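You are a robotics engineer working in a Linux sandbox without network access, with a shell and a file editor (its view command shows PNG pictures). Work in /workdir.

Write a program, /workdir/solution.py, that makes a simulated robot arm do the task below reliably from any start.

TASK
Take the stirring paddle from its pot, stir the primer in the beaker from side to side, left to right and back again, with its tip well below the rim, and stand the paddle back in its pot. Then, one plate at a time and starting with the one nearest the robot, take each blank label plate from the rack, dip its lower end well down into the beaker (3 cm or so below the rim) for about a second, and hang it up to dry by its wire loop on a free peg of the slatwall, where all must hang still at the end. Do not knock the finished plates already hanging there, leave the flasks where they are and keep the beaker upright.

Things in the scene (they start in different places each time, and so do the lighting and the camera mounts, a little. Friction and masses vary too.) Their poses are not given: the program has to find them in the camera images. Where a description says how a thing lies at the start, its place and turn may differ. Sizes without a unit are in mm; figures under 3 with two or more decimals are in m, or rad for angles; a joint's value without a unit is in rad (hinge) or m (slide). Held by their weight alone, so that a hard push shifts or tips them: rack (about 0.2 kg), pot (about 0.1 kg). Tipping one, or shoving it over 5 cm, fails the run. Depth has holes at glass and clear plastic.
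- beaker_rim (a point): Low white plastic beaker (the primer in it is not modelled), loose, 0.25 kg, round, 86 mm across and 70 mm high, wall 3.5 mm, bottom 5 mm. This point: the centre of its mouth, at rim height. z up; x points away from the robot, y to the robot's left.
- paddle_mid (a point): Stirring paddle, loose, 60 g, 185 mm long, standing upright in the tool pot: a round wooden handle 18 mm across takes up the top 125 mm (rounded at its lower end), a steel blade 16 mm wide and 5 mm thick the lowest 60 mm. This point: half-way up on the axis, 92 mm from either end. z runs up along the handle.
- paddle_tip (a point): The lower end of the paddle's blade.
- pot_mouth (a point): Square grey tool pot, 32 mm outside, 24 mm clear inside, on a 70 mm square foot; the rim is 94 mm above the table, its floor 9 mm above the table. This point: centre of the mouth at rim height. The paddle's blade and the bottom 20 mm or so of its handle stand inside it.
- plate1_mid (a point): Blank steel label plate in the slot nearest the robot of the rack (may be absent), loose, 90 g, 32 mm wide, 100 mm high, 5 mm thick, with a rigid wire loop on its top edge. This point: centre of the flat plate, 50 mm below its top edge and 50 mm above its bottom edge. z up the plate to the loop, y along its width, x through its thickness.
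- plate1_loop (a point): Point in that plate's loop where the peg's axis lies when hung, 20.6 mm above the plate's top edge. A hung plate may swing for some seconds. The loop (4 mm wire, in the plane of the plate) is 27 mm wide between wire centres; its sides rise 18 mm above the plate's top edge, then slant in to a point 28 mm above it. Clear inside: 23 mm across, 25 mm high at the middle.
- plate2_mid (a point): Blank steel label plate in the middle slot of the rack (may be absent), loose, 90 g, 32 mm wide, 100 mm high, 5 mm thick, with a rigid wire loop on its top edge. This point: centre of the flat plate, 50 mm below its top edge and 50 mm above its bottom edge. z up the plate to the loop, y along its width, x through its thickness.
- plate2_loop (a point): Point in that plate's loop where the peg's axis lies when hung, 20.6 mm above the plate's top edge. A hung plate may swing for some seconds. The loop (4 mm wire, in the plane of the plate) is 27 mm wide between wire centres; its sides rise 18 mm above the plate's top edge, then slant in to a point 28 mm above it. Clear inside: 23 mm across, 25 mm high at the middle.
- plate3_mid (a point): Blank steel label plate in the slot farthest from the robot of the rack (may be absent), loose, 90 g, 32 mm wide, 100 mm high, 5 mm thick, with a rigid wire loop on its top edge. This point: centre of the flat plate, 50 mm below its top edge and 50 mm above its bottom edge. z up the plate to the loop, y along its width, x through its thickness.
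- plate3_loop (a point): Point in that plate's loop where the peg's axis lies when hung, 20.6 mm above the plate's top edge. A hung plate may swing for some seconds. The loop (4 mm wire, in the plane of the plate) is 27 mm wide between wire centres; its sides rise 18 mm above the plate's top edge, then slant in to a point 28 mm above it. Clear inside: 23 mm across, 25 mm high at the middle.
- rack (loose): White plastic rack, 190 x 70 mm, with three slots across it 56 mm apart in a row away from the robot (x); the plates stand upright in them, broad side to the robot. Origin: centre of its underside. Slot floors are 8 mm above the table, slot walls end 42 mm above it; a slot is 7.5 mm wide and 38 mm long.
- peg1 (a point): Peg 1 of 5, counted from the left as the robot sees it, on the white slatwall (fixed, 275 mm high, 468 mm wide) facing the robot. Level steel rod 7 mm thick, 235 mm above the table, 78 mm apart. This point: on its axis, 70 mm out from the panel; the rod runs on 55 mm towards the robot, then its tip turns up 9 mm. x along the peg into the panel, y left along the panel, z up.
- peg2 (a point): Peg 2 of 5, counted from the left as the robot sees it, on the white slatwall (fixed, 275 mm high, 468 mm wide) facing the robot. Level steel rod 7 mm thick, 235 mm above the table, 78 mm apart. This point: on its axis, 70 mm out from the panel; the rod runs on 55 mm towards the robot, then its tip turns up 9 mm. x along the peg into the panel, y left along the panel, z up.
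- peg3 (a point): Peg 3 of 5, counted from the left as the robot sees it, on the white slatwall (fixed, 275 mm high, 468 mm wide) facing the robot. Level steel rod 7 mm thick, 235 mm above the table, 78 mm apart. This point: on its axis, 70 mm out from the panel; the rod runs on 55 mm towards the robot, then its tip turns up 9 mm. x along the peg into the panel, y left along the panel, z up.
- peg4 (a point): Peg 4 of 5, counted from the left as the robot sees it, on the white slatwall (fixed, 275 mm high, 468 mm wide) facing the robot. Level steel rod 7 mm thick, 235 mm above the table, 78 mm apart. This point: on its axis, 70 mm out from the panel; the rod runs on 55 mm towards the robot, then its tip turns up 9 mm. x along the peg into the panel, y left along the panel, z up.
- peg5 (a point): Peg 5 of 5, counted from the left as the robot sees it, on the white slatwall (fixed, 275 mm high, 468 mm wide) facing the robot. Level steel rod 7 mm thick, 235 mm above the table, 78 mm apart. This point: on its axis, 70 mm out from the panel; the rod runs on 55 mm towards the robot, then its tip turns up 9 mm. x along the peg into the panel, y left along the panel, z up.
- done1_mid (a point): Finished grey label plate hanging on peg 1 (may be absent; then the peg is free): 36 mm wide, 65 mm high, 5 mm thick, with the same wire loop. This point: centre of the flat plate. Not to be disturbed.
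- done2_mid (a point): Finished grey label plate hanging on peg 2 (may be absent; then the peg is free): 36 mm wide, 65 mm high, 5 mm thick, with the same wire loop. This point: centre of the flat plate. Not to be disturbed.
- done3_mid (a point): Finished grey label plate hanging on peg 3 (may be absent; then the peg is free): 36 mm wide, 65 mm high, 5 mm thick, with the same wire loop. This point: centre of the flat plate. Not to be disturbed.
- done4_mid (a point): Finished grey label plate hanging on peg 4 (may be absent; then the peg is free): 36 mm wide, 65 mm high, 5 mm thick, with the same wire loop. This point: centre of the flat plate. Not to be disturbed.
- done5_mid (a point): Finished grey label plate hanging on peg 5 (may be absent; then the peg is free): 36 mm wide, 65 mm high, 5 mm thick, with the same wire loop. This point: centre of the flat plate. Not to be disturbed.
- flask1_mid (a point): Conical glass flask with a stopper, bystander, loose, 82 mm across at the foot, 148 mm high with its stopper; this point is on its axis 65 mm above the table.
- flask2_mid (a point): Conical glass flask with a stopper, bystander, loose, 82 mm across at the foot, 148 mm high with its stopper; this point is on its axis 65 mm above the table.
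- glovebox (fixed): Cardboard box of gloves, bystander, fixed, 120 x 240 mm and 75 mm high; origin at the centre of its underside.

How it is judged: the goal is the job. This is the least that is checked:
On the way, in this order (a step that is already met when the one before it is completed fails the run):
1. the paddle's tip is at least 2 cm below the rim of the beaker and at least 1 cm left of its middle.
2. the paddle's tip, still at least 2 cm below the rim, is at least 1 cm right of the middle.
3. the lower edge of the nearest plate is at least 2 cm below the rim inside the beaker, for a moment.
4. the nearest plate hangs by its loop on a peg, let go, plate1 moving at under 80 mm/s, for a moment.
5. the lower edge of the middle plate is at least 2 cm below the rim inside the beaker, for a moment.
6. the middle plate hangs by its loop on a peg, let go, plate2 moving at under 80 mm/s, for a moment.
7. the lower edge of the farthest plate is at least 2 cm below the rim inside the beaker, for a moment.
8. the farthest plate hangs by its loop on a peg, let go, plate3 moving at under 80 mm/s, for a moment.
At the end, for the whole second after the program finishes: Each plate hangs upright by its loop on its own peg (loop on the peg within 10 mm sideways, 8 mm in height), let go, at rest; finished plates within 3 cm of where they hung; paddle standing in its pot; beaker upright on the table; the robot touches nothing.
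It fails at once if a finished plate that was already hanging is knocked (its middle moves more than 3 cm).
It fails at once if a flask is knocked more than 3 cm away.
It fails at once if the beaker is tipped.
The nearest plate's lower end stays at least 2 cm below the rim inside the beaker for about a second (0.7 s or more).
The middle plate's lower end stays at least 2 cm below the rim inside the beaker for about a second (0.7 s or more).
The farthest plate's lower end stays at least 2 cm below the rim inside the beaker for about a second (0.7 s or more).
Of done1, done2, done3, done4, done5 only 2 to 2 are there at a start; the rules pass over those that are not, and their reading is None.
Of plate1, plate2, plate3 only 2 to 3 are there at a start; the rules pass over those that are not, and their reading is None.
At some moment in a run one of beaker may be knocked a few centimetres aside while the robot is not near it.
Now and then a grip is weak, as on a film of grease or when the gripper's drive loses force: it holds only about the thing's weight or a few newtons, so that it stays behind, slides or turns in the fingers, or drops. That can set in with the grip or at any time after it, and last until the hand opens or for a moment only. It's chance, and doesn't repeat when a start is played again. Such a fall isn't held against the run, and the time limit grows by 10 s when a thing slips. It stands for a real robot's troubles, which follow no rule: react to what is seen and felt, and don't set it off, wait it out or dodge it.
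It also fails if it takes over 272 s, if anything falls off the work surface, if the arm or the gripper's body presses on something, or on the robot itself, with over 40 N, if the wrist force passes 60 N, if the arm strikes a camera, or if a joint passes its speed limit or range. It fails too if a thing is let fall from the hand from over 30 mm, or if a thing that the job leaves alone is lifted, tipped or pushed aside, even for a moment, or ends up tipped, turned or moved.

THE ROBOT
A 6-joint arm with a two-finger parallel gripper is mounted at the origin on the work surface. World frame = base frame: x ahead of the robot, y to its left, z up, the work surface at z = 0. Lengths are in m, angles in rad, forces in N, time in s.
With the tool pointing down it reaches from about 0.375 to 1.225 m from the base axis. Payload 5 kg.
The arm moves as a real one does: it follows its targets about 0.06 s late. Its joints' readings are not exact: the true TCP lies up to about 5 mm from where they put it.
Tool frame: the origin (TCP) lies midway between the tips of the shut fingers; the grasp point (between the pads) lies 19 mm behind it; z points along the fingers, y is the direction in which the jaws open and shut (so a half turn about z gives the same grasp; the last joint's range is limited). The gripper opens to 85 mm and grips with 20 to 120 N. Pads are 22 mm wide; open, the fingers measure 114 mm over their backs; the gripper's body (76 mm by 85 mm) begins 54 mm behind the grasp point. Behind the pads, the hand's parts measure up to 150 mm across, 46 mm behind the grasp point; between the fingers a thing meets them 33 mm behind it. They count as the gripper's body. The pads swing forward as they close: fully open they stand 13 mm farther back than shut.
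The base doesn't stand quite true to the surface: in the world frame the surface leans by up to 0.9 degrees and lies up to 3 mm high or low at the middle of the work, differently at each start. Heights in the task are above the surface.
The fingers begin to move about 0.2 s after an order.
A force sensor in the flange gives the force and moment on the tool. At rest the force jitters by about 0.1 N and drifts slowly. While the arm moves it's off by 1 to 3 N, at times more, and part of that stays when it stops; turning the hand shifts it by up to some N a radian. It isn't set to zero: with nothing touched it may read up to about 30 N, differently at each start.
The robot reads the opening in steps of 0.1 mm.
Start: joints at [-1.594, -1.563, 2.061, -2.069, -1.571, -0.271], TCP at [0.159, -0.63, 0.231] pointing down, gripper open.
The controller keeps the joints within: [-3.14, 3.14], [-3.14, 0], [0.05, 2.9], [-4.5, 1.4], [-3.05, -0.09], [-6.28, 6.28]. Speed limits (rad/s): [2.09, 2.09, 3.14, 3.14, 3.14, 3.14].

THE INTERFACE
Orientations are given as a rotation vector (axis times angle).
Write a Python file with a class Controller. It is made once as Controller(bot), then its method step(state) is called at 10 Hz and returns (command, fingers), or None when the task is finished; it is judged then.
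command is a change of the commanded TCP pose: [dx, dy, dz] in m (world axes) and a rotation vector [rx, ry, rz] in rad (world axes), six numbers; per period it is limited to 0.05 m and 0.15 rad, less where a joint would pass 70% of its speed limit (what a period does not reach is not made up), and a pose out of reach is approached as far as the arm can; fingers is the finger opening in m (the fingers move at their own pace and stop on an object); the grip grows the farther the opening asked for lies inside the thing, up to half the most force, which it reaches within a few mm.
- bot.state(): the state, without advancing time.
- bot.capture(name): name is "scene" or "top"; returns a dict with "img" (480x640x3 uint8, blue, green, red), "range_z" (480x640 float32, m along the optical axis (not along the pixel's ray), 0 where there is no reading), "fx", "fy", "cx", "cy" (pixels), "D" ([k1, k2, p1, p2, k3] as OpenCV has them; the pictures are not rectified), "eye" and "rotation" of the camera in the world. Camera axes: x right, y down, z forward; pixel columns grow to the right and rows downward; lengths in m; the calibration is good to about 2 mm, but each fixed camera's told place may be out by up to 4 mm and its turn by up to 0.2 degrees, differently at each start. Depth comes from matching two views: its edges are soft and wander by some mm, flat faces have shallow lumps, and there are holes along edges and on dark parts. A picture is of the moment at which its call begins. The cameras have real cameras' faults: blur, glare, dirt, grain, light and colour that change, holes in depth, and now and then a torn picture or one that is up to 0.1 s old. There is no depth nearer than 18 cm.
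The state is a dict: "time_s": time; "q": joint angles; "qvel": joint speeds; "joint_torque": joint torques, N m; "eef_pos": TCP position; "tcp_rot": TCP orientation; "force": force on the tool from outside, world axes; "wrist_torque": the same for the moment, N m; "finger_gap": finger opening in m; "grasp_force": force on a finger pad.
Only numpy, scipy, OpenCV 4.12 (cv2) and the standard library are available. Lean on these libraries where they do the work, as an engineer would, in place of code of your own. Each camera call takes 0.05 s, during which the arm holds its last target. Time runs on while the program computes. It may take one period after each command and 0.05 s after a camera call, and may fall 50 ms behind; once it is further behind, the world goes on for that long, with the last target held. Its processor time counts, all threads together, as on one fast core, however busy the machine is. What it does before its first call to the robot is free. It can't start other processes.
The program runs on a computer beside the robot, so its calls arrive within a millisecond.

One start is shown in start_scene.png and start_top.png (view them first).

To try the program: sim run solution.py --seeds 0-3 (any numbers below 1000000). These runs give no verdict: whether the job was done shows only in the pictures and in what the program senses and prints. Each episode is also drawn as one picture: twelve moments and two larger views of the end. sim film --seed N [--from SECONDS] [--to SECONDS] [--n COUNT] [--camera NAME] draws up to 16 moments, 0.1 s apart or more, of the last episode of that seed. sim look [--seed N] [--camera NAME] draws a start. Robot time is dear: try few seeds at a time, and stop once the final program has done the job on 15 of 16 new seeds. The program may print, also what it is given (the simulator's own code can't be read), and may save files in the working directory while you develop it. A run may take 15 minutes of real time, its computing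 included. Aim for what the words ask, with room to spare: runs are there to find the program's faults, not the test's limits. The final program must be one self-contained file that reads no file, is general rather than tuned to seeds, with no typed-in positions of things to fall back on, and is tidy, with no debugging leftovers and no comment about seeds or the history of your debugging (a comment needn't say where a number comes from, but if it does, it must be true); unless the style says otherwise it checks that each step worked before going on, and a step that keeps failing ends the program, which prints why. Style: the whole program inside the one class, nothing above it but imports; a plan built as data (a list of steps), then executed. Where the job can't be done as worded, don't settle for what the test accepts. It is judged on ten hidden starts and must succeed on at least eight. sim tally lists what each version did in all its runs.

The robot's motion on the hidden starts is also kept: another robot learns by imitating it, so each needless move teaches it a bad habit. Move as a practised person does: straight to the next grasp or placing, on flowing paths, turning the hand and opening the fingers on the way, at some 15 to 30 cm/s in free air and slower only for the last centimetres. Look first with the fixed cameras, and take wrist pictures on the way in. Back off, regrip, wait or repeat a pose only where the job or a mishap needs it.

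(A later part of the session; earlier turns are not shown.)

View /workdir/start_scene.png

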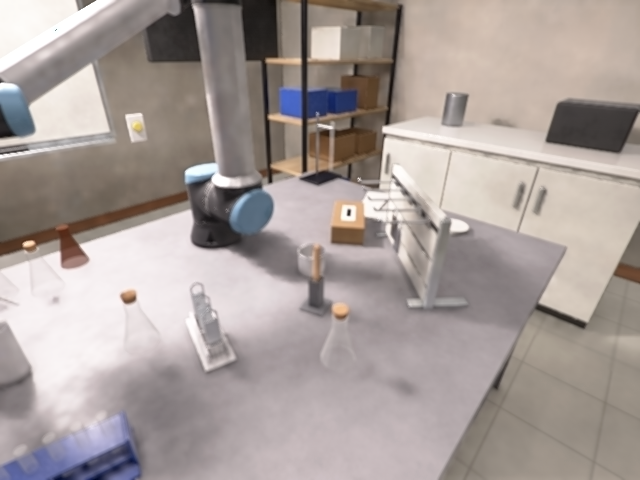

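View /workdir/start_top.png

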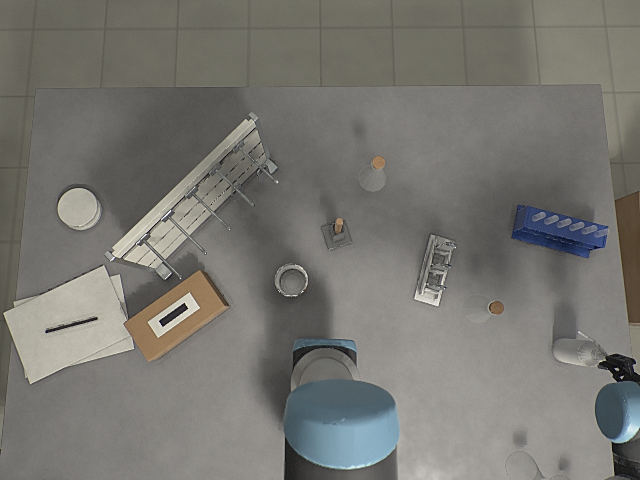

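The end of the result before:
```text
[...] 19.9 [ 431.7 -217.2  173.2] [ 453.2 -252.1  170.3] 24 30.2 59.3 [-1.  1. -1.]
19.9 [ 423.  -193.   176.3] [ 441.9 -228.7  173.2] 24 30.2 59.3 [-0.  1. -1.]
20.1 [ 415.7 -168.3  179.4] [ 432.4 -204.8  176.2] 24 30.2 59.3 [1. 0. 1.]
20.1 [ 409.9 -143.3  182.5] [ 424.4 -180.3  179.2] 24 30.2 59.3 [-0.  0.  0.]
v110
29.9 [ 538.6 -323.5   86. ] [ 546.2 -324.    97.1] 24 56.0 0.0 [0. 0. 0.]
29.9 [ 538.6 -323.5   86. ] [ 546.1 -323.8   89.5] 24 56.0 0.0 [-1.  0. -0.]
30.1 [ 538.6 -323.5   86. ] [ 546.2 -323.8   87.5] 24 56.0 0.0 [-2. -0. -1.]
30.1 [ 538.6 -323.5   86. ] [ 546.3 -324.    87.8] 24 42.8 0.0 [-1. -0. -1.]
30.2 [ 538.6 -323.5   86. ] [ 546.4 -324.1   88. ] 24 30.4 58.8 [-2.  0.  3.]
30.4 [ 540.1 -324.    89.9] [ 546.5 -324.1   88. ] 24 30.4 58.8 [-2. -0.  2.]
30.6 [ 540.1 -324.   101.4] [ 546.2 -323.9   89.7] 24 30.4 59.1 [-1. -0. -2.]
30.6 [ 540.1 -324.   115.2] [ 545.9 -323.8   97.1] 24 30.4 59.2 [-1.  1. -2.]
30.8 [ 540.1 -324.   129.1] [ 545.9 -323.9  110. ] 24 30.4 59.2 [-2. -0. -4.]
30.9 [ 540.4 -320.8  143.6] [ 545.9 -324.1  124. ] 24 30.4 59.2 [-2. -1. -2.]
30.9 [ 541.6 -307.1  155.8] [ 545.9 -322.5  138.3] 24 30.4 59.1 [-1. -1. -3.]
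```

```bash
cd /workdir; f=$(sim film --seed 110 --from 14.8 --to 20.8 --n 16 | awk '{print $2}'); python3 - $f <<'EOF'
import cv2,sys,numpy as np
im=cv2.imread(sys.argv[1]); print(im.shape)
t=[im[r*225:(r+1)*225,c*300:(c+1)*300] for r in range(4) for c in range(4)]
t=[cv2.putText(cv2.resize(x[110:190,60:150],None,fx=4,fy=4,interpolation=cv2.INTER_CUBIC),'%.1f'%(14.8+.4*i),(5,20),0,.7,(0,255,255),2) for i,x in enumerate(t)]
cv2.imwrite('pics/E.png',np.vstack([np.hstack(t[4*r:4*r+4]) for r in range(4)]))
EOF
```

View /workdir/pics/E.png

```text
(900, 1200, 3)
```

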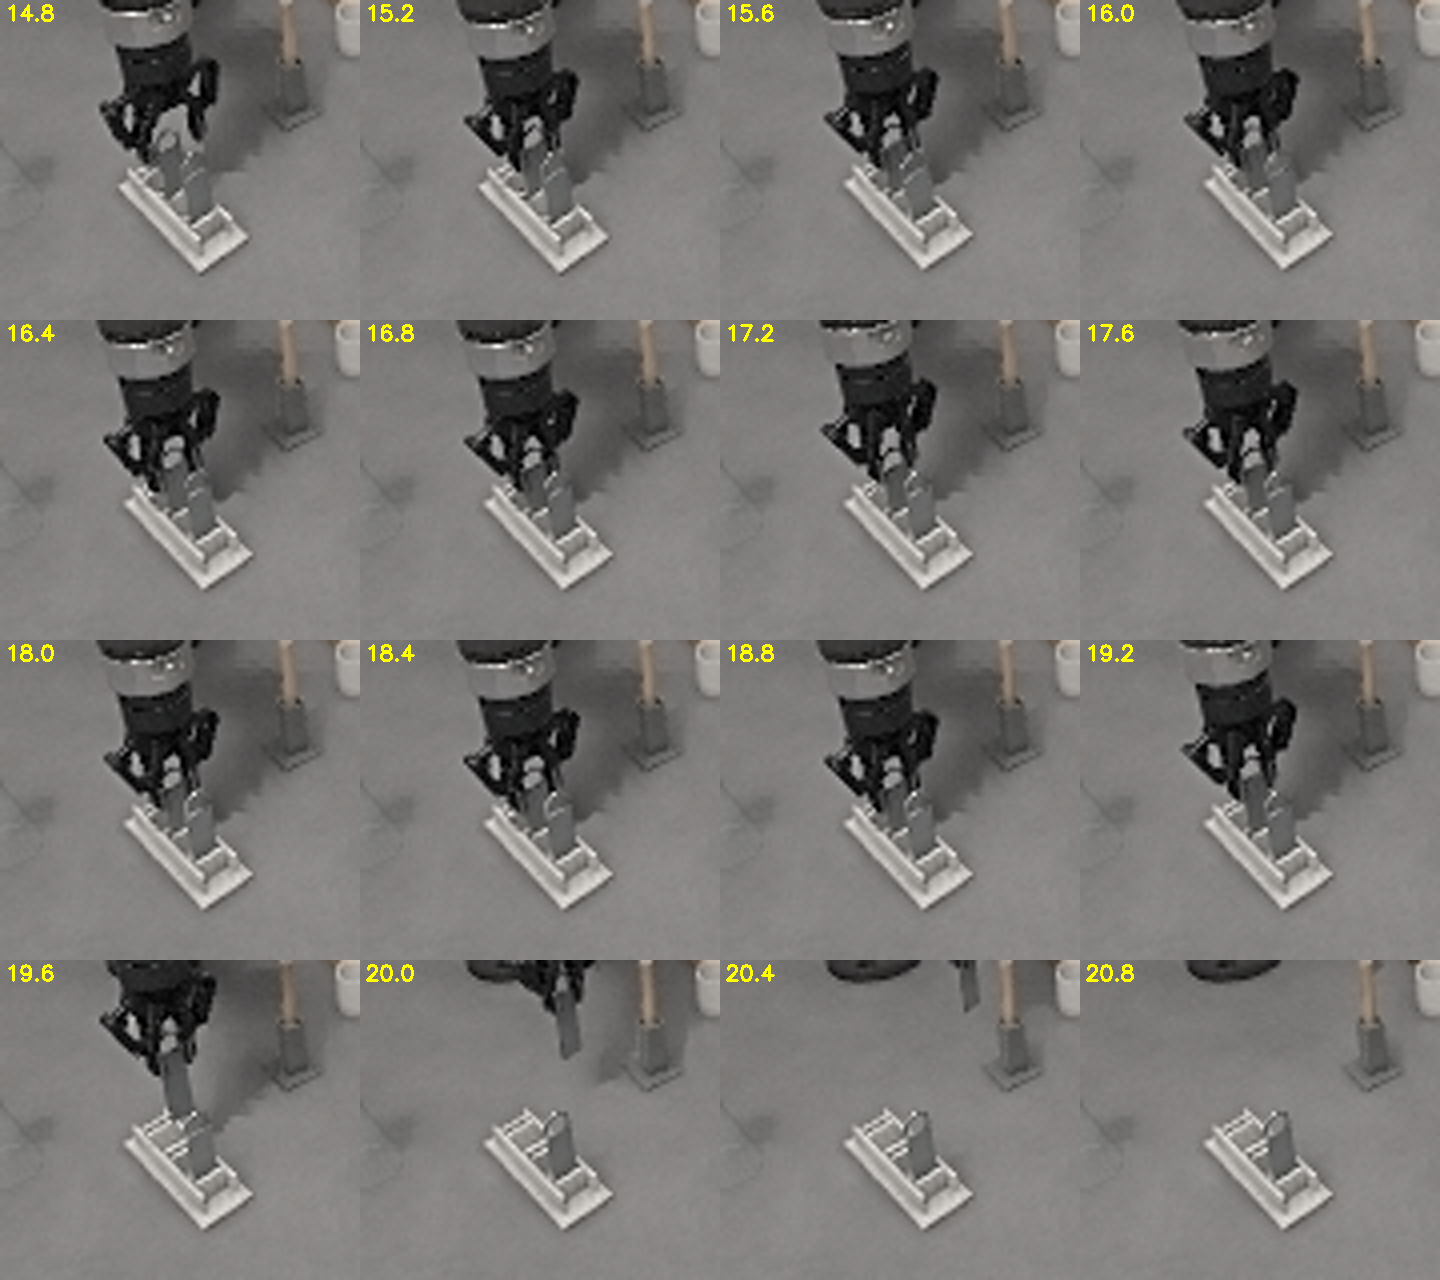

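```bash
cd /workdir; cat > /tmp/c.py <<'EOF'
import sys,glob,os; sys.path.insert(0,'/workdir/dev')
from off import *; import rec
names=[f'a{s}' for s in range(16)]+sorted({int(os.path.basename(d)[1:]):os.path.basename(d) for d in glob.glob('/workdir/data/[riv][0-9]*') if os.path.isdir(d) and int(os.path.basename(d)[1:])>15}.values())
tiles=[]
for d in names:
    try: c=load(int(d[1:])) if d[0]=='a' else Controller(rec.Bot(d))
    except Exception as e: print(d,e); continue
    if d[0]!='a': list(c.survey(None))
    top=c.before[0]; out=[]
    for v in c.before:
        P=c.apply(np.linalg.inv(c.rack),c.slab([v],.03,.05)); P=P[(abs(P[:,0])<.1)&(abs(P[:,1])<.05)]
        Q=c.apply(np.linalg.inv(c.rack),c.slab([v],.06,.11)); Q=Q[(abs(Q[:,0])<.08)&(abs(Q[:,1])<.04)]
        out+=[np.round(np.percentile(P[:,1],[3,97])*1000), np.round(np.percentile(Q[:,1],[5,95]).mean()*1000) if len(Q) else None]
    print(d,c.rack[:2,3],*out)
    if d in('v110','v112','v109'):
        u,v,_=c.project(top,c.rack[:3,3]); u,v=int(u)-45,int(v)-55
        im=cv2.resize(top['img'][v:v+110,u:u+90].astype(np.uint8),None,fx=6,fy=6,interpolation=cv2.INTER_CUBIC)
        for pts,col in((c.rectangle(.095,.035,.006),(0,0,255)),(c.rectangle(.08,.022,.042),(0,255,0))):
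            U,V,_=c.project(top,c.apply(c.rack,pts.reshape(-1,3)))
            for a,b in zip(U,V): cv2.circle(im,(int((a-u+.5)*6),int((b-v+.5)*6)),1,col,-1)
        tiles.append(im)
cv2.imwrite('/workdir/pics/E.png',np.hstack(tiles))
EOF
python3 /tmp/c.py
```

View /workdir/pics/E.png

```text
a0 [ 0.578 -0.229] [-25.  23.] -4.0 [-25.  25.] 6.0
a1 [ 0.542 -0.348] [-38.  23.] -6.0 [-26.  19.] 0.0
a2 [ 0.537 -0.298] [-26.  22.] -3.0 [-25.  21.] -1.0
a3 [ 0.514 -0.179] [-24.  23.] 0.0 [-22.  23.] 7.0
a4 [ 0.537 -0.259] [-26.  24.] -5.0 [-27.  22.] -0.0
a5 [ 0.467 -0.343] [-38.  26.] -7.0 [-23.  21.] 7.0
a6 [ 0.53  -0.181] [-26.  23.] 1.0 [-27.  21.] 1.0
a7 [ 0.517 -0.217] [-26.  24.] -2.0 [-28.  21.] 1.0
a8 [ 0.547 -0.235] [-26.  25.] -3.0 [-24.  25.] 5.0
a9 [ 0.529 -0.344] [-32.  23.] -5.0 [-24.  22.] -0.0
a10 [ 0.482 -0.334] [-35.  24.] -3.0 [-21.  23.] 7.0
a11 [ 0.52  -0.242] [-25.  22.] -2.0 [-24.  23.] 1.0
a12 [ 0.55  -0.291] [-29.  26.] -2.0 [-22.  25.] 6.0
a13 [ 0.525 -0.17 ] [-27.  22.] -3.0 [-23.  19.] 2.0
a14 [ 0.551 -0.381] [-36.  16.] -14.0 [-32.  15.] -5.0
a15 [ 0.545 -0.376] [-33.  23.] -3.0 [-24.  23.] 1.0
i16 [ 0.529 -0.378] [-32.  24.] -2.0 [-21.  23.] 4.0
i17 [ 0.552 -0.269] [-31.  25.] -5.0 [-25.  25.] 5.0
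i18 [ 0.536 -0.194] [-28.  21.] 0.0 [-23.  24.] 6.0
i19 [ 0.495 -0.285] [-26.  21.] -2.0 [-21.  24.] 7.0
i20 [ 0.555 -0.337] [-24.  23.] -4.0 [-28.  19.] -1.0
i21 [ 0.582 -0.29 ] [-38.  25.] -4.0 [-27.  22.] 0.0
i22 [ 0.545 -0.304] [-30.  22.] -3.0 [-24.  20.] 0.0
i23 [ 0.594 -0.318] [-39.  23.] -3.0 [-22.  27.] 5.0
i24 [ 0.508 -0.273] [-38.  22.] -4.0 [-24.  21.] 3.0
i25 [ 0.567 -0.311] [-26.  27.] -1.0 [-25.  23.] 2.0
i26 [ 0.459 -0.37 ] [-33.  22.] -5.0 [-27.  17.] -1.0
i27 [ 0.552 -0.237] [-30.  23.] -4.0 [-24.  21.] 1.0
i28 [ 0.515 -0.2  ] [-25.  22.] -4.0 [-24.  26.] 4.0
i29 [ 0.499 -0.224] [-25.  23.] -1.0 [-25.  19.] 2.0
v109 [ 0.503 -0.231] [-26.  23.] -2.0 [-22.  28.] 7.0
v110 [ 0.483 -0.317] [-34.  16.] -10.0 [-33.  13.] -7.0
v111 [ 0.531 -0.239] [-22.  24.] -2.0 [-21.  26.] 6.0
v112 [ 0.571 -0.343] [-35.  22.] -5.0 [-25.  19.] 4.0
```

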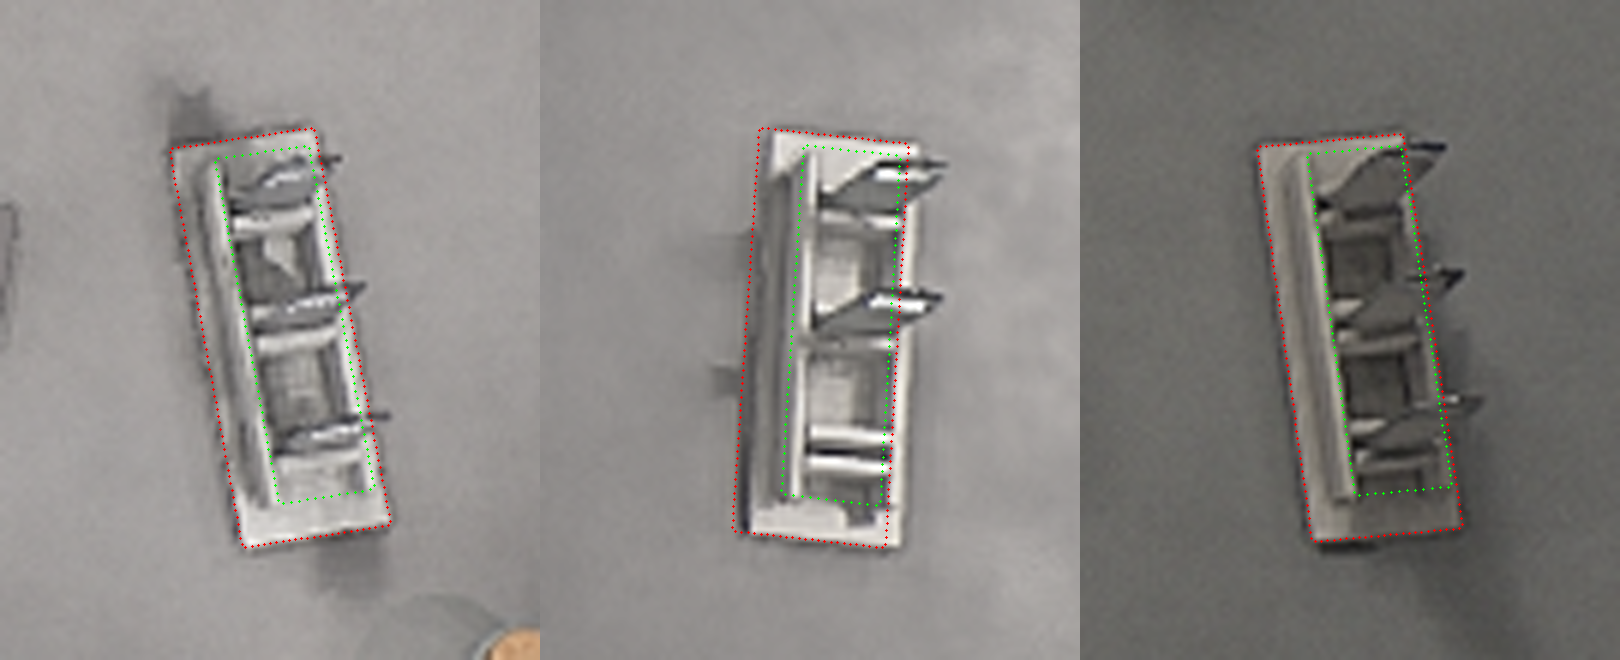

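```bash
cd /workdir; cp solution.py dev/solution_v17.py; cat > /tmp/e.py <<'EOF'
import sys
sys.path.insert(0,'/workdir/dev'); from ed import *
meth('fit_rack','''
    def fit_rack(self, top, guess):
        """Fit the outline of the foot. Shadows run along its sides, so the near wall's depth decides among edges."""
        foot, shade = self.rectangle(0.095, 0.035, 0.006), self.shade(top)
        guess = self.fit_edges(top, shade, foot, guess, (0.012, 0.009, 0.12))
        x, y, _ = self.apply(np.linalg.inv(guess), self.slab([top], 0.03, 0.05)).T
        y = y[(np.abs(x) < 0.1) & (np.abs(y) < 0.05)]
        if len(y) < 50:
            return guess
        side = np.sign((top["pose"] - guess)[:3, 3] @ guess[:3, 1])
        guess = guess @ self.frame(0, side * (np.percentile(side * y, 97) - 0.023))
        return self.fit_edges(top, shade, foot, guess, (0.002, 0.002, 0.025))
''')
rep('''            yield from self.open_to(thing.width + 0.008)
            thing.askew = True
''','''            yield from self.release_weak_grip(thing)
            thing.askew = True
''')
rep('''            print(f"{self.state['time_s']:.1f} s: weak grip on the {thing.name}, gripping again")
            yield from self.open_to(thing.width + 0.008)
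        raise self.Mishap("the grip stays weak")
''','''            yield from self.release_weak_grip(thing)
        raise self.Mishap("the grip stays weak")

    def release_weak_grip(self, thing):
        print(f"{self.state['time_s']:.1f} s, {thing.name}: gripping again after a weak grip")
        yield from self.open_to(thing.width + 0.008)
''')
rep('''            yield from self.open_to(thing.width + 0.008)
            yield from self.move(rest, 0.1)''','''            yield from self.release_weak_grip(thing)
            yield from self.move(rest, 0.1)''')
EOF
python3 /tmp/e.py; cat > /tmp/c.py <<'EOF'
import sys,glob,os; sys.path.insert(0,'/workdir/dev')
from off import *; import rec, solution_v17
names=[f'a{s}' for s in range(16)]+sorted({int(os.path.basename(d)[1:]):os.path.basename(d) for d in glob.glob('/workdir/data/[riv][0-9]*') if os.path.isdir(d) and int(os.path.basename(d)[1:])>15}.values())
tiles=[]
for d in names:
    cs=[K(Bot(pickle.load(open(f'/workdir/data/{d}.pkl','rb'))) if d[0]=='a' else rec.Bot(d)) for K in (solution_v17.Controller,Controller)]
    for c in cs: list(c.survey(None))
    print(d,np.round(xy(np.linalg.inv(cs[0].rack)@c.rack)*1000,1),len(cs[0].plates)==len(c.plates),end=' | ')
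    top=c.before[0]; u,v,_=c.project(top,c.rack[:3,3]); u,v=int(u)-24,int(v)-44
    im=cv2.resize(top['img'][v:v+88,u:u+50].astype(np.uint8),None,fx=4,fy=4,interpolation=cv2.INTER_CUBIC)
    U,V,_=c.project(top,c.apply(c.rack,c.rectangle(.095,.035,.006).reshape(-1,3)[::3]))
    for a,b in zip(U,V): cv2.circle(im,(int((a-u+.5)*4),int((b-v+.5)*4)),1,(0,0,255),-1)
    tiles.append(cv2.putText(im,d,(2,14),0,.5,(0,255,255),1))
tiles+=[tiles[0]*0]*(36-len(tiles))
cv2.imwrite('/workdir/pics/E.png',np.vstack([np.hstack(tiles[9*r:9*r+9]) for r in range(4)]))
EOF
python3 /tmp/c.py; awk 'length>120{print FNR": "length}' solution.py
```

View /workdir/pics/E.png

```text
a0 [0. 0. 0.] True | a1 [ 0.  -0.1 -0. ] True | a2 [ 0. -0.  0.] True | a3 [-0.   0.2 -3.1] True | a4 [ 0.   0.1 -3.1] True | a5 [0.3 0.1 0. ] True | a6 [0.  0.1 0. ] True | a7 [0.  0.6 0. ] True | a8 [-0.   0.1 -0. ] True | a9 [ 0.  -0.2 -0. ] True | a10 [-0.  -0.1 -3.1] True | a11 [0. 0. 0.] True | a12 [ 0.   0.1 -0. ] True | a13 [0.  0.1 0. ] True | a14 [ 0.2 -6.5 -0. ] True | a15 [-0.  -0.2 -0. ] True | i16 [ 0.  -0.1  0. ] True | i17 [0.  0.1 0. ] True | i18 [-0.   0.1  0. ] True | i19 [-0. -0.  0.] True | i20 [ 0. -0.  0.] True | i21 [ 0.  -0.1  0. ] True | i22 [-0.   0.2  0. ] True | i23 [ 0.  -0.1 -0. ] True | i24 [ 0.  -0.1 -0. ] True | i25 [ 0.  -0.1 -0. ] True | i26 [ 0. -0.  0.] True | i27 [-0.   0.1 -0. ] True | i28 [ 0.  -0.1  0. ] True | i29 [ 0.  -0.1  0. ] True | v109 [-0.   0.1  0. ] True | v110 [-0.5 -6.6  6.2] True | v111 [-0. -0.  0.] True | v112 [0. 0. 0.] True |
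```

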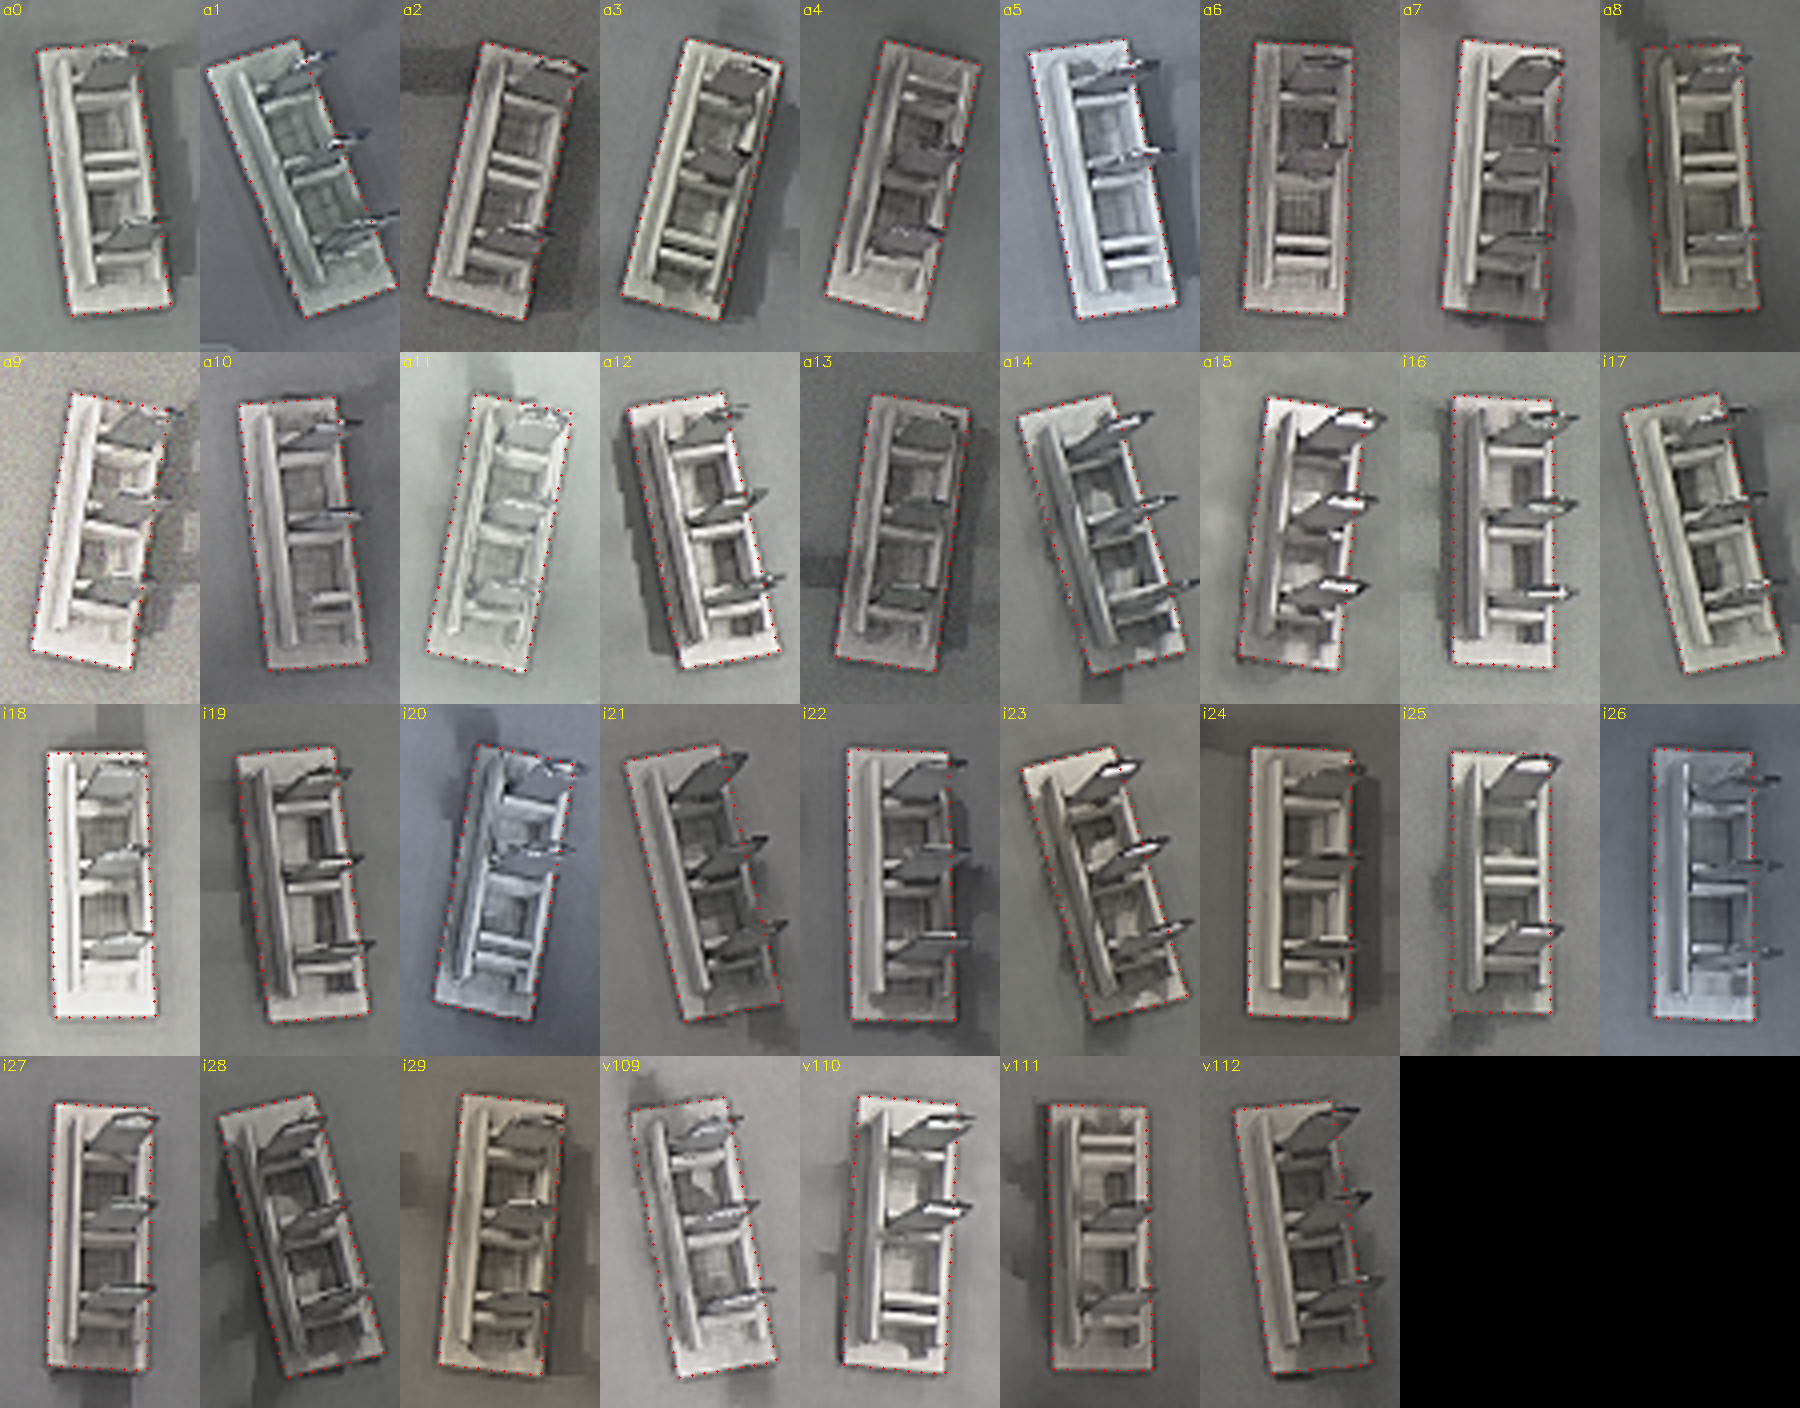

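```bash
cd /workdir; cat > /tmp/e.py <<'EOF'
import sys
sys.path.insert(0,'/workdir/dev'); from ed import *
rep('''        y = y[(np.abs(x) < 0.1) & (np.abs(y) < 0.05)]
        if len(y) < 50:
            return guess
        side = np.sign((top["pose"] - guess)[:3, 3] @ guess[:3, 1])
        guess = guess @ self.frame(0, side * (np.percentile(side * y, 97) - 0.023))
        return self.fit_edges(top, shade, foot, guess, (0.002, 0.002, 0.025))
''','''        side = np.sign((top["pose"] - guess)[:3, 3] @ guess[:3, 1])
        y = side * y[(np.abs(x) < 0.1) & (np.abs(y) < 0.05)]
        error = np.percentile(y, 97) - 0.023 if len(y) > 50 else np.inf
        if abs(error) > 0.012:
            return guess
        return self.fit_edges(top, shade, foot, guess @ self.frame(0, side * error), (0.002, 0.002, 0.025))
''')
EOF
python3 /tmp/e.py; python3 /tmp/c.py | tr '|' '\n' | grep -e a14 -e v110 -e False; md5sum solution.py; sim run solution.py --seeds 300-305 | sed 's/(forces smoothed.*limit)//' | grep -v -e drawn -e printed:; python3 dev/ends.py 300 301 302 303 304 305; sim tally | tail -1
```

View /workdir/pics/E.png

```text
 a14 [ 0.2 -6.5 -0. ] True 
 v110 [-0.5 -6.6  6.2] True 
a6be117876899c6cfd292b2383a37d0c  solution.py
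seed 300: ran (62.55 s, 0.15 s of it while the program computed)
  peaks : {'wrist_N': 12.21, 'joint_speed': 0.28}
    27.2 s, dip plate 2: the grip has gone weak
    27.8 s, plate 2: gripping again after a weak grip
    46.5 s, plate 3: gripping again after a weak grip
    job done
seed 301: ran (37.86 s, 0.16 s of it while the program computed)
  peaks : {'wrist_N': 7.15, 'joint_speed': 0.27}
    job done
seed 302: ran (52.26 s, 0.16 s of it while the program computed)
  peaks : {'wrist_N': 9.19, 'joint_speed': 0.26}
    job done
seed 303: ran (59.77 s, 0.17 s of it while the program computed)
  peaks : {'wrist_N': 11.21, 'joint_speed': 0.31}
    43.8 s, plate 3: gripping again after a weak grip
    45.2 s, plate 3: gripping again after a weak grip
    job done
seed 304: ran (49.17 s, 0.17 s of it while the program computed)
  peaks : {'wrist_N': 7.02, 'joint_speed': 0.28}
    job done
seed 305: ran (56.88 s, 0.17 s of it while the program computed)
  peaks : {'wrist_N': 12.31, 'joint_speed': 0.27}
    31.9 s, hang plate 2: it may have shifted in the fingers
    job done
6 run
version 18, solution.py as it stands: 6 runs, on seeds 300-305; peak wrist force 12 N, highest fall 0 mm, largest shift of a thing to be left alone 0 mm
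```

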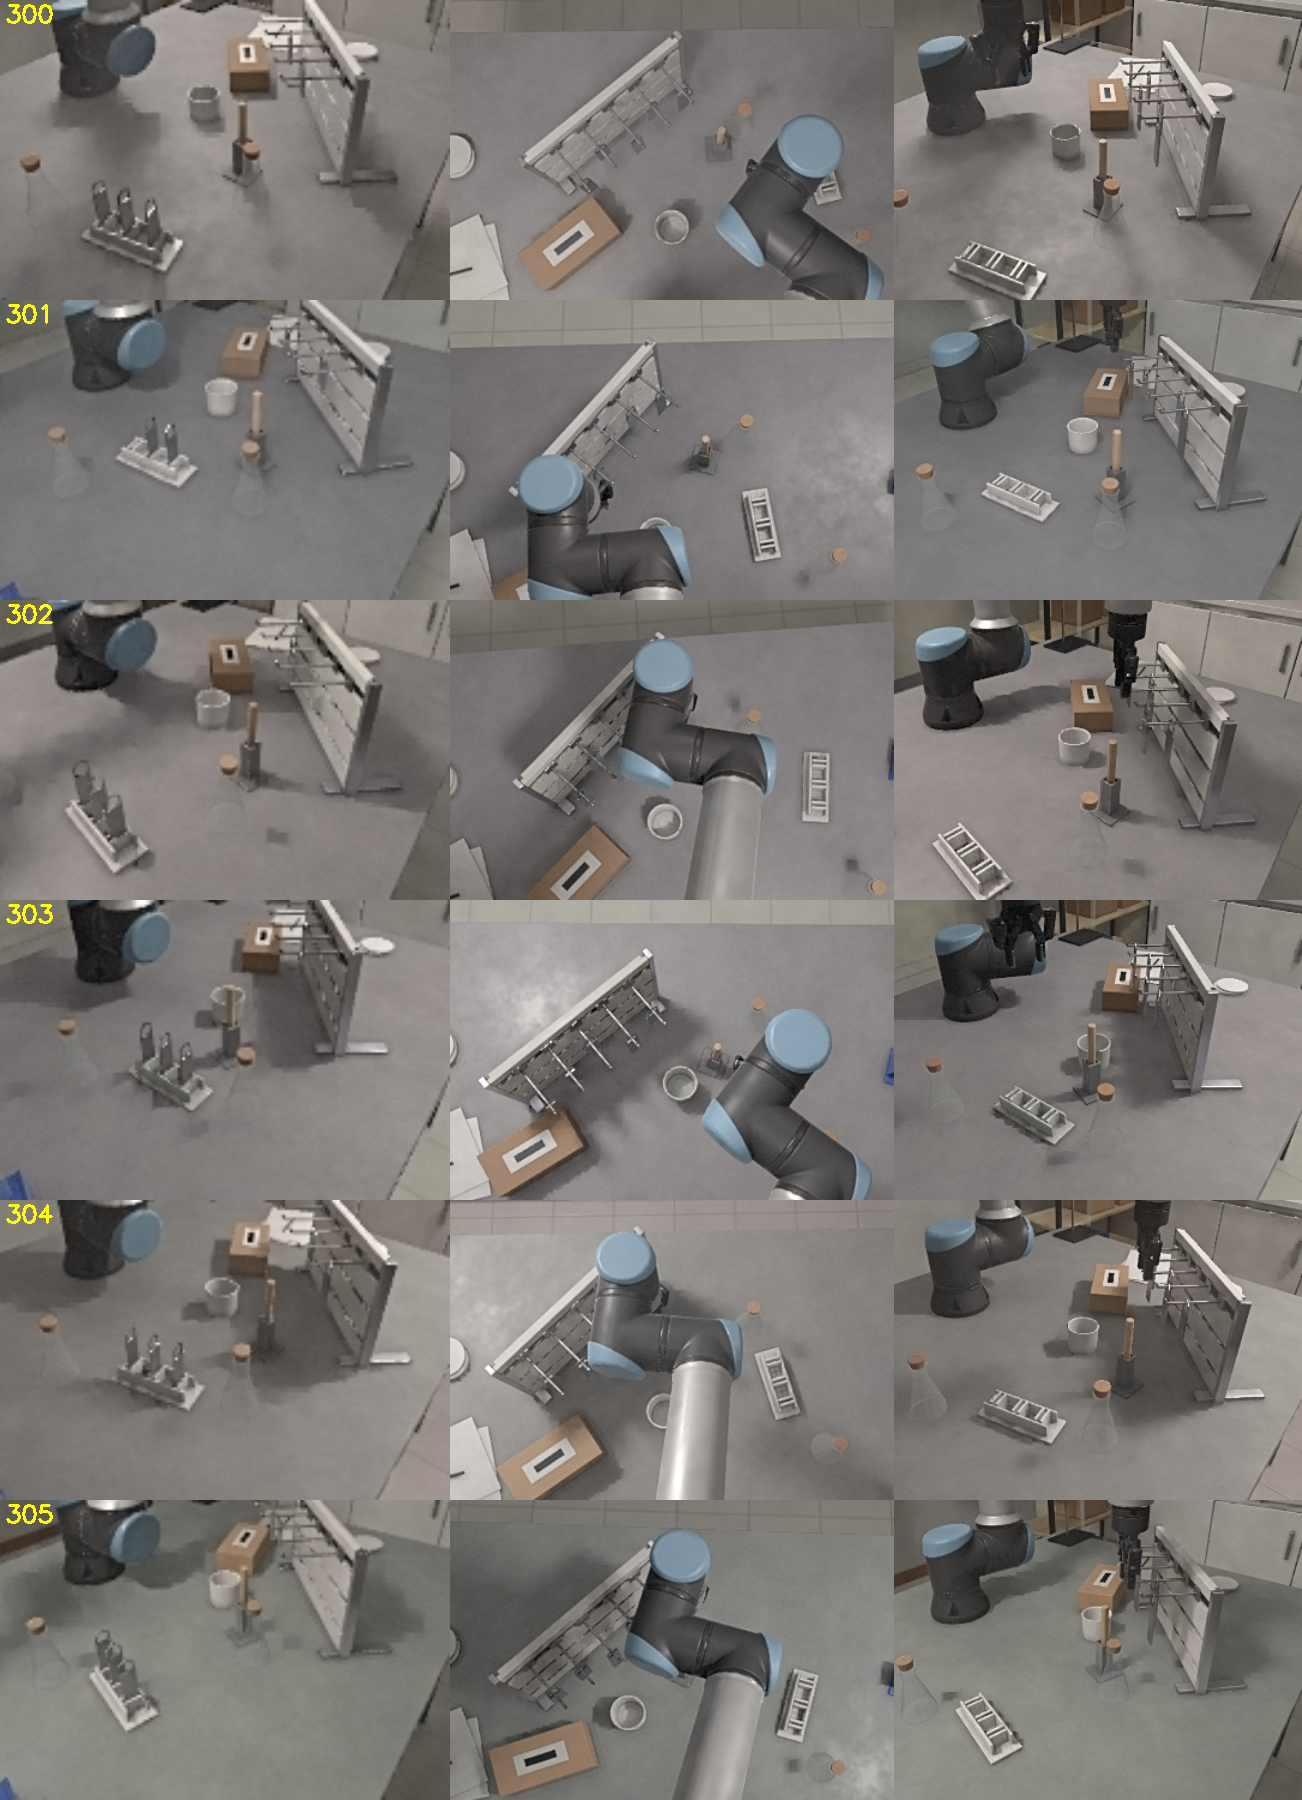

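```bash
cd /workdir; sim run solution.py --seeds 306-310 | sed 's/(forces smoothed.*limit)//' | grep -v -e drawn -e printed:; python3 dev/ends.py 306 307 308 309 310; sim tally | tail -1
```

View /workdir/pics/E.png

```text
seed 306: ran (50.05 s, 0.15 s of it while the program computed)
  peaks : {'wrist_N': 10.7, 'joint_speed': 0.25}
    job done
seed 307: ran (51.27 s, 0.17 s of it while the program computed)
  peaks : {'wrist_N': 9.21, 'joint_speed': 0.35}
    job done
seed 308: ran (38.88 s, 0.17 s of it while the program computed)
  peaks : {'wrist_N': 7.52, 'joint_speed': 0.29}
    job done
seed 309: ran (45.93 s, 0.18 s of it while the program computed)
  peaks : {'wrist_N': 19.27, 'joint_speed': 0.33}
    5.1 s, stir paddle: the grip has gone weak
    5.6 s, paddle: gripping again after a weak grip
    19.0 s, dip plate 1: the beaker has moved
    job done
seed 310: ran (49.8 s, 0.15 s of it while the program computed)
  peaks : {'wrist_N': 17.47, 'joint_speed': 0.29}
    7.1 s, stir paddle: the beaker has moved
    job done
5 run
version 18, solution.py as it stands: 11 runs, on seeds 300-310; peak wrist force 19 N, highest fall 0 mm, largest shift of a thing to be left alone 0 mm
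```

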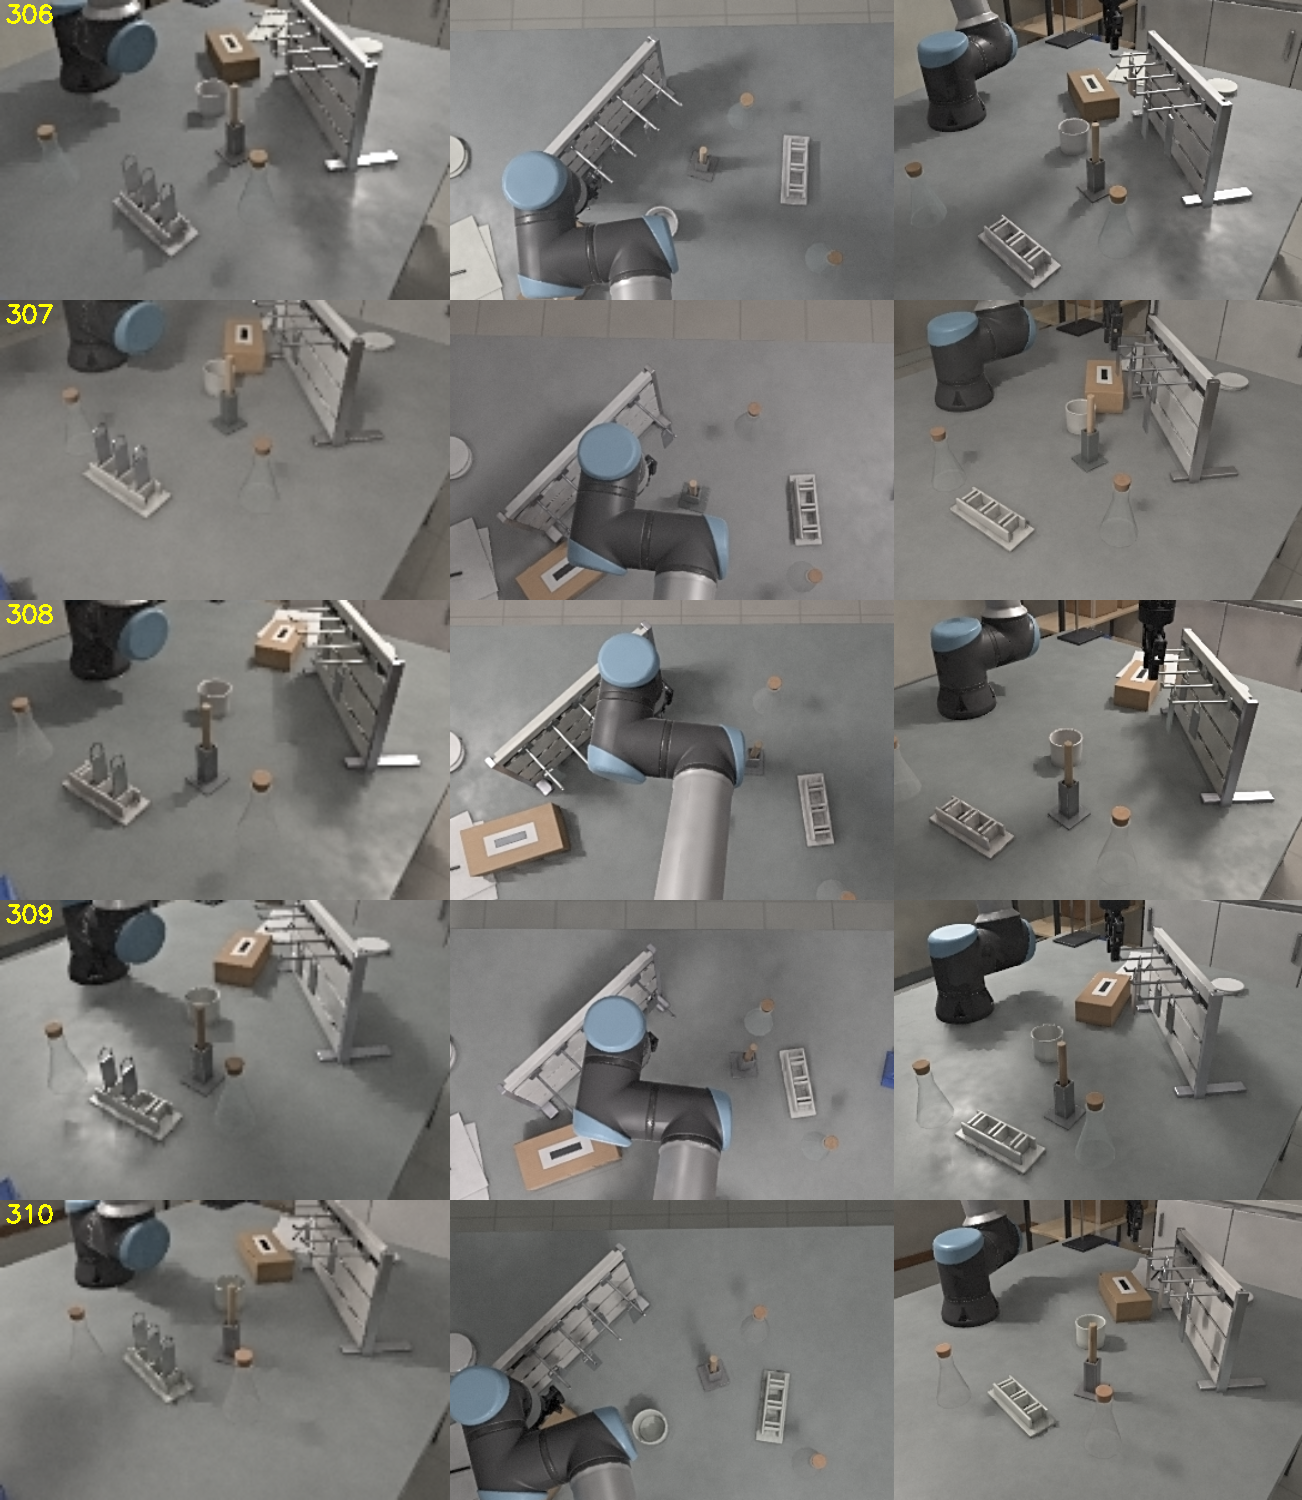

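```bash
cd /workdir; sim run solution.py --seeds 311-315 | sed 's/(forces smoothed.*limit)//' | grep -v -e drawn -e printed:; python3 dev/ends.py 311 312 313 314 315; sim tally | tail -1; md5sum solution.py; head -12 solution.py; grep -n -i -e seed -e debug -e 'open(' -e 'print(' solution.py
```

View /workdir/pics/E.png

```text
seed 311: ran (52.18 s, 0.17 s of it while the program computed)
  peaks : {'wrist_N': 11.55, 'joint_speed': 0.26}
    5.4 s, stir paddle: the grip has gone weak
    5.9 s, paddle: gripping again after a weak grip
    job done
seed 312: ran (51.47 s, 0.37 s of it while the program computed)
  peaks : {'wrist_N': 17.32, 'joint_speed': 0.3}
    job done
seed 313: ran (40.1 s, 0.15 s of it while the program computed)
  peaks : {'wrist_N': 6.57, 'joint_speed': 0.32}
    29.1 s, dip plate 3: the beaker has moved
    job done
seed 314: ran (43.06 s, 0.16 s of it while the program computed)
  peaks : {'wrist_N': 21.86, 'joint_speed': 0.28}
    job done
seed 315: ran (37.65 s, 0.15 s of it while the program computed)
  peaks : {'wrist_N': 7.55, 'joint_speed': 0.25}
    job done
5 run
version 18, solution.py as it stands: 16 runs, on seeds 300-315; peak wrist force 22 N, highest fall 0 mm, largest shift of a thing to be left alone 0 mm
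a6be117876899c6cfd292b2383a37d0c  solution.py
from collections import deque
from itertools import product
from types import SimpleNamespace

import cv2
import numpy as np
from scipy import ndimage, optimize
from scipy.interpolate import BSpline
from scipy.spatial.transform import Rotation, Slerp


class Controller:
91:        print("job done")
102:                print(f"{self.state['time_s']:.1f} s, {title}: {mishap}")
103:        print(f"stopping: '{title}' failed {self.ATTEMPTS} times")
239:                print("a plate still seems to swing")
448:        print(f"{self.state['time_s']:.1f} s, {thing.name}: gripping again after a weak grip")
```

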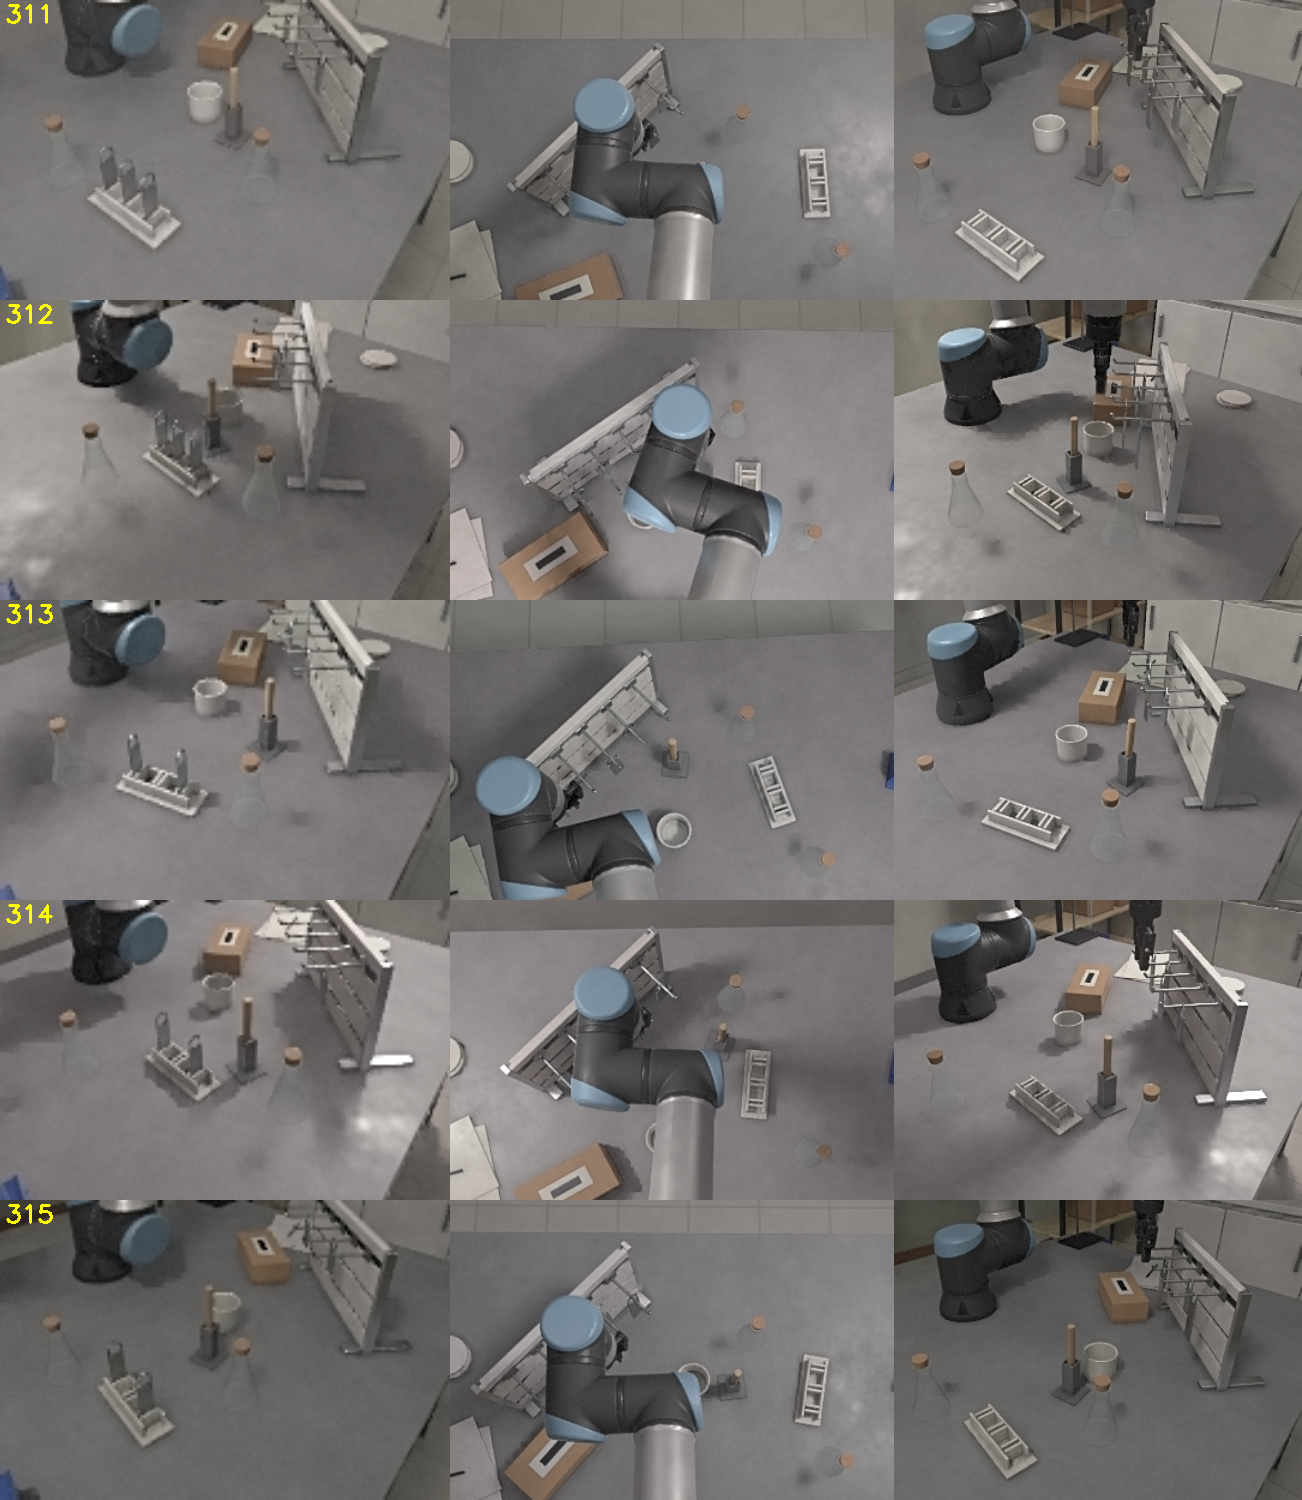

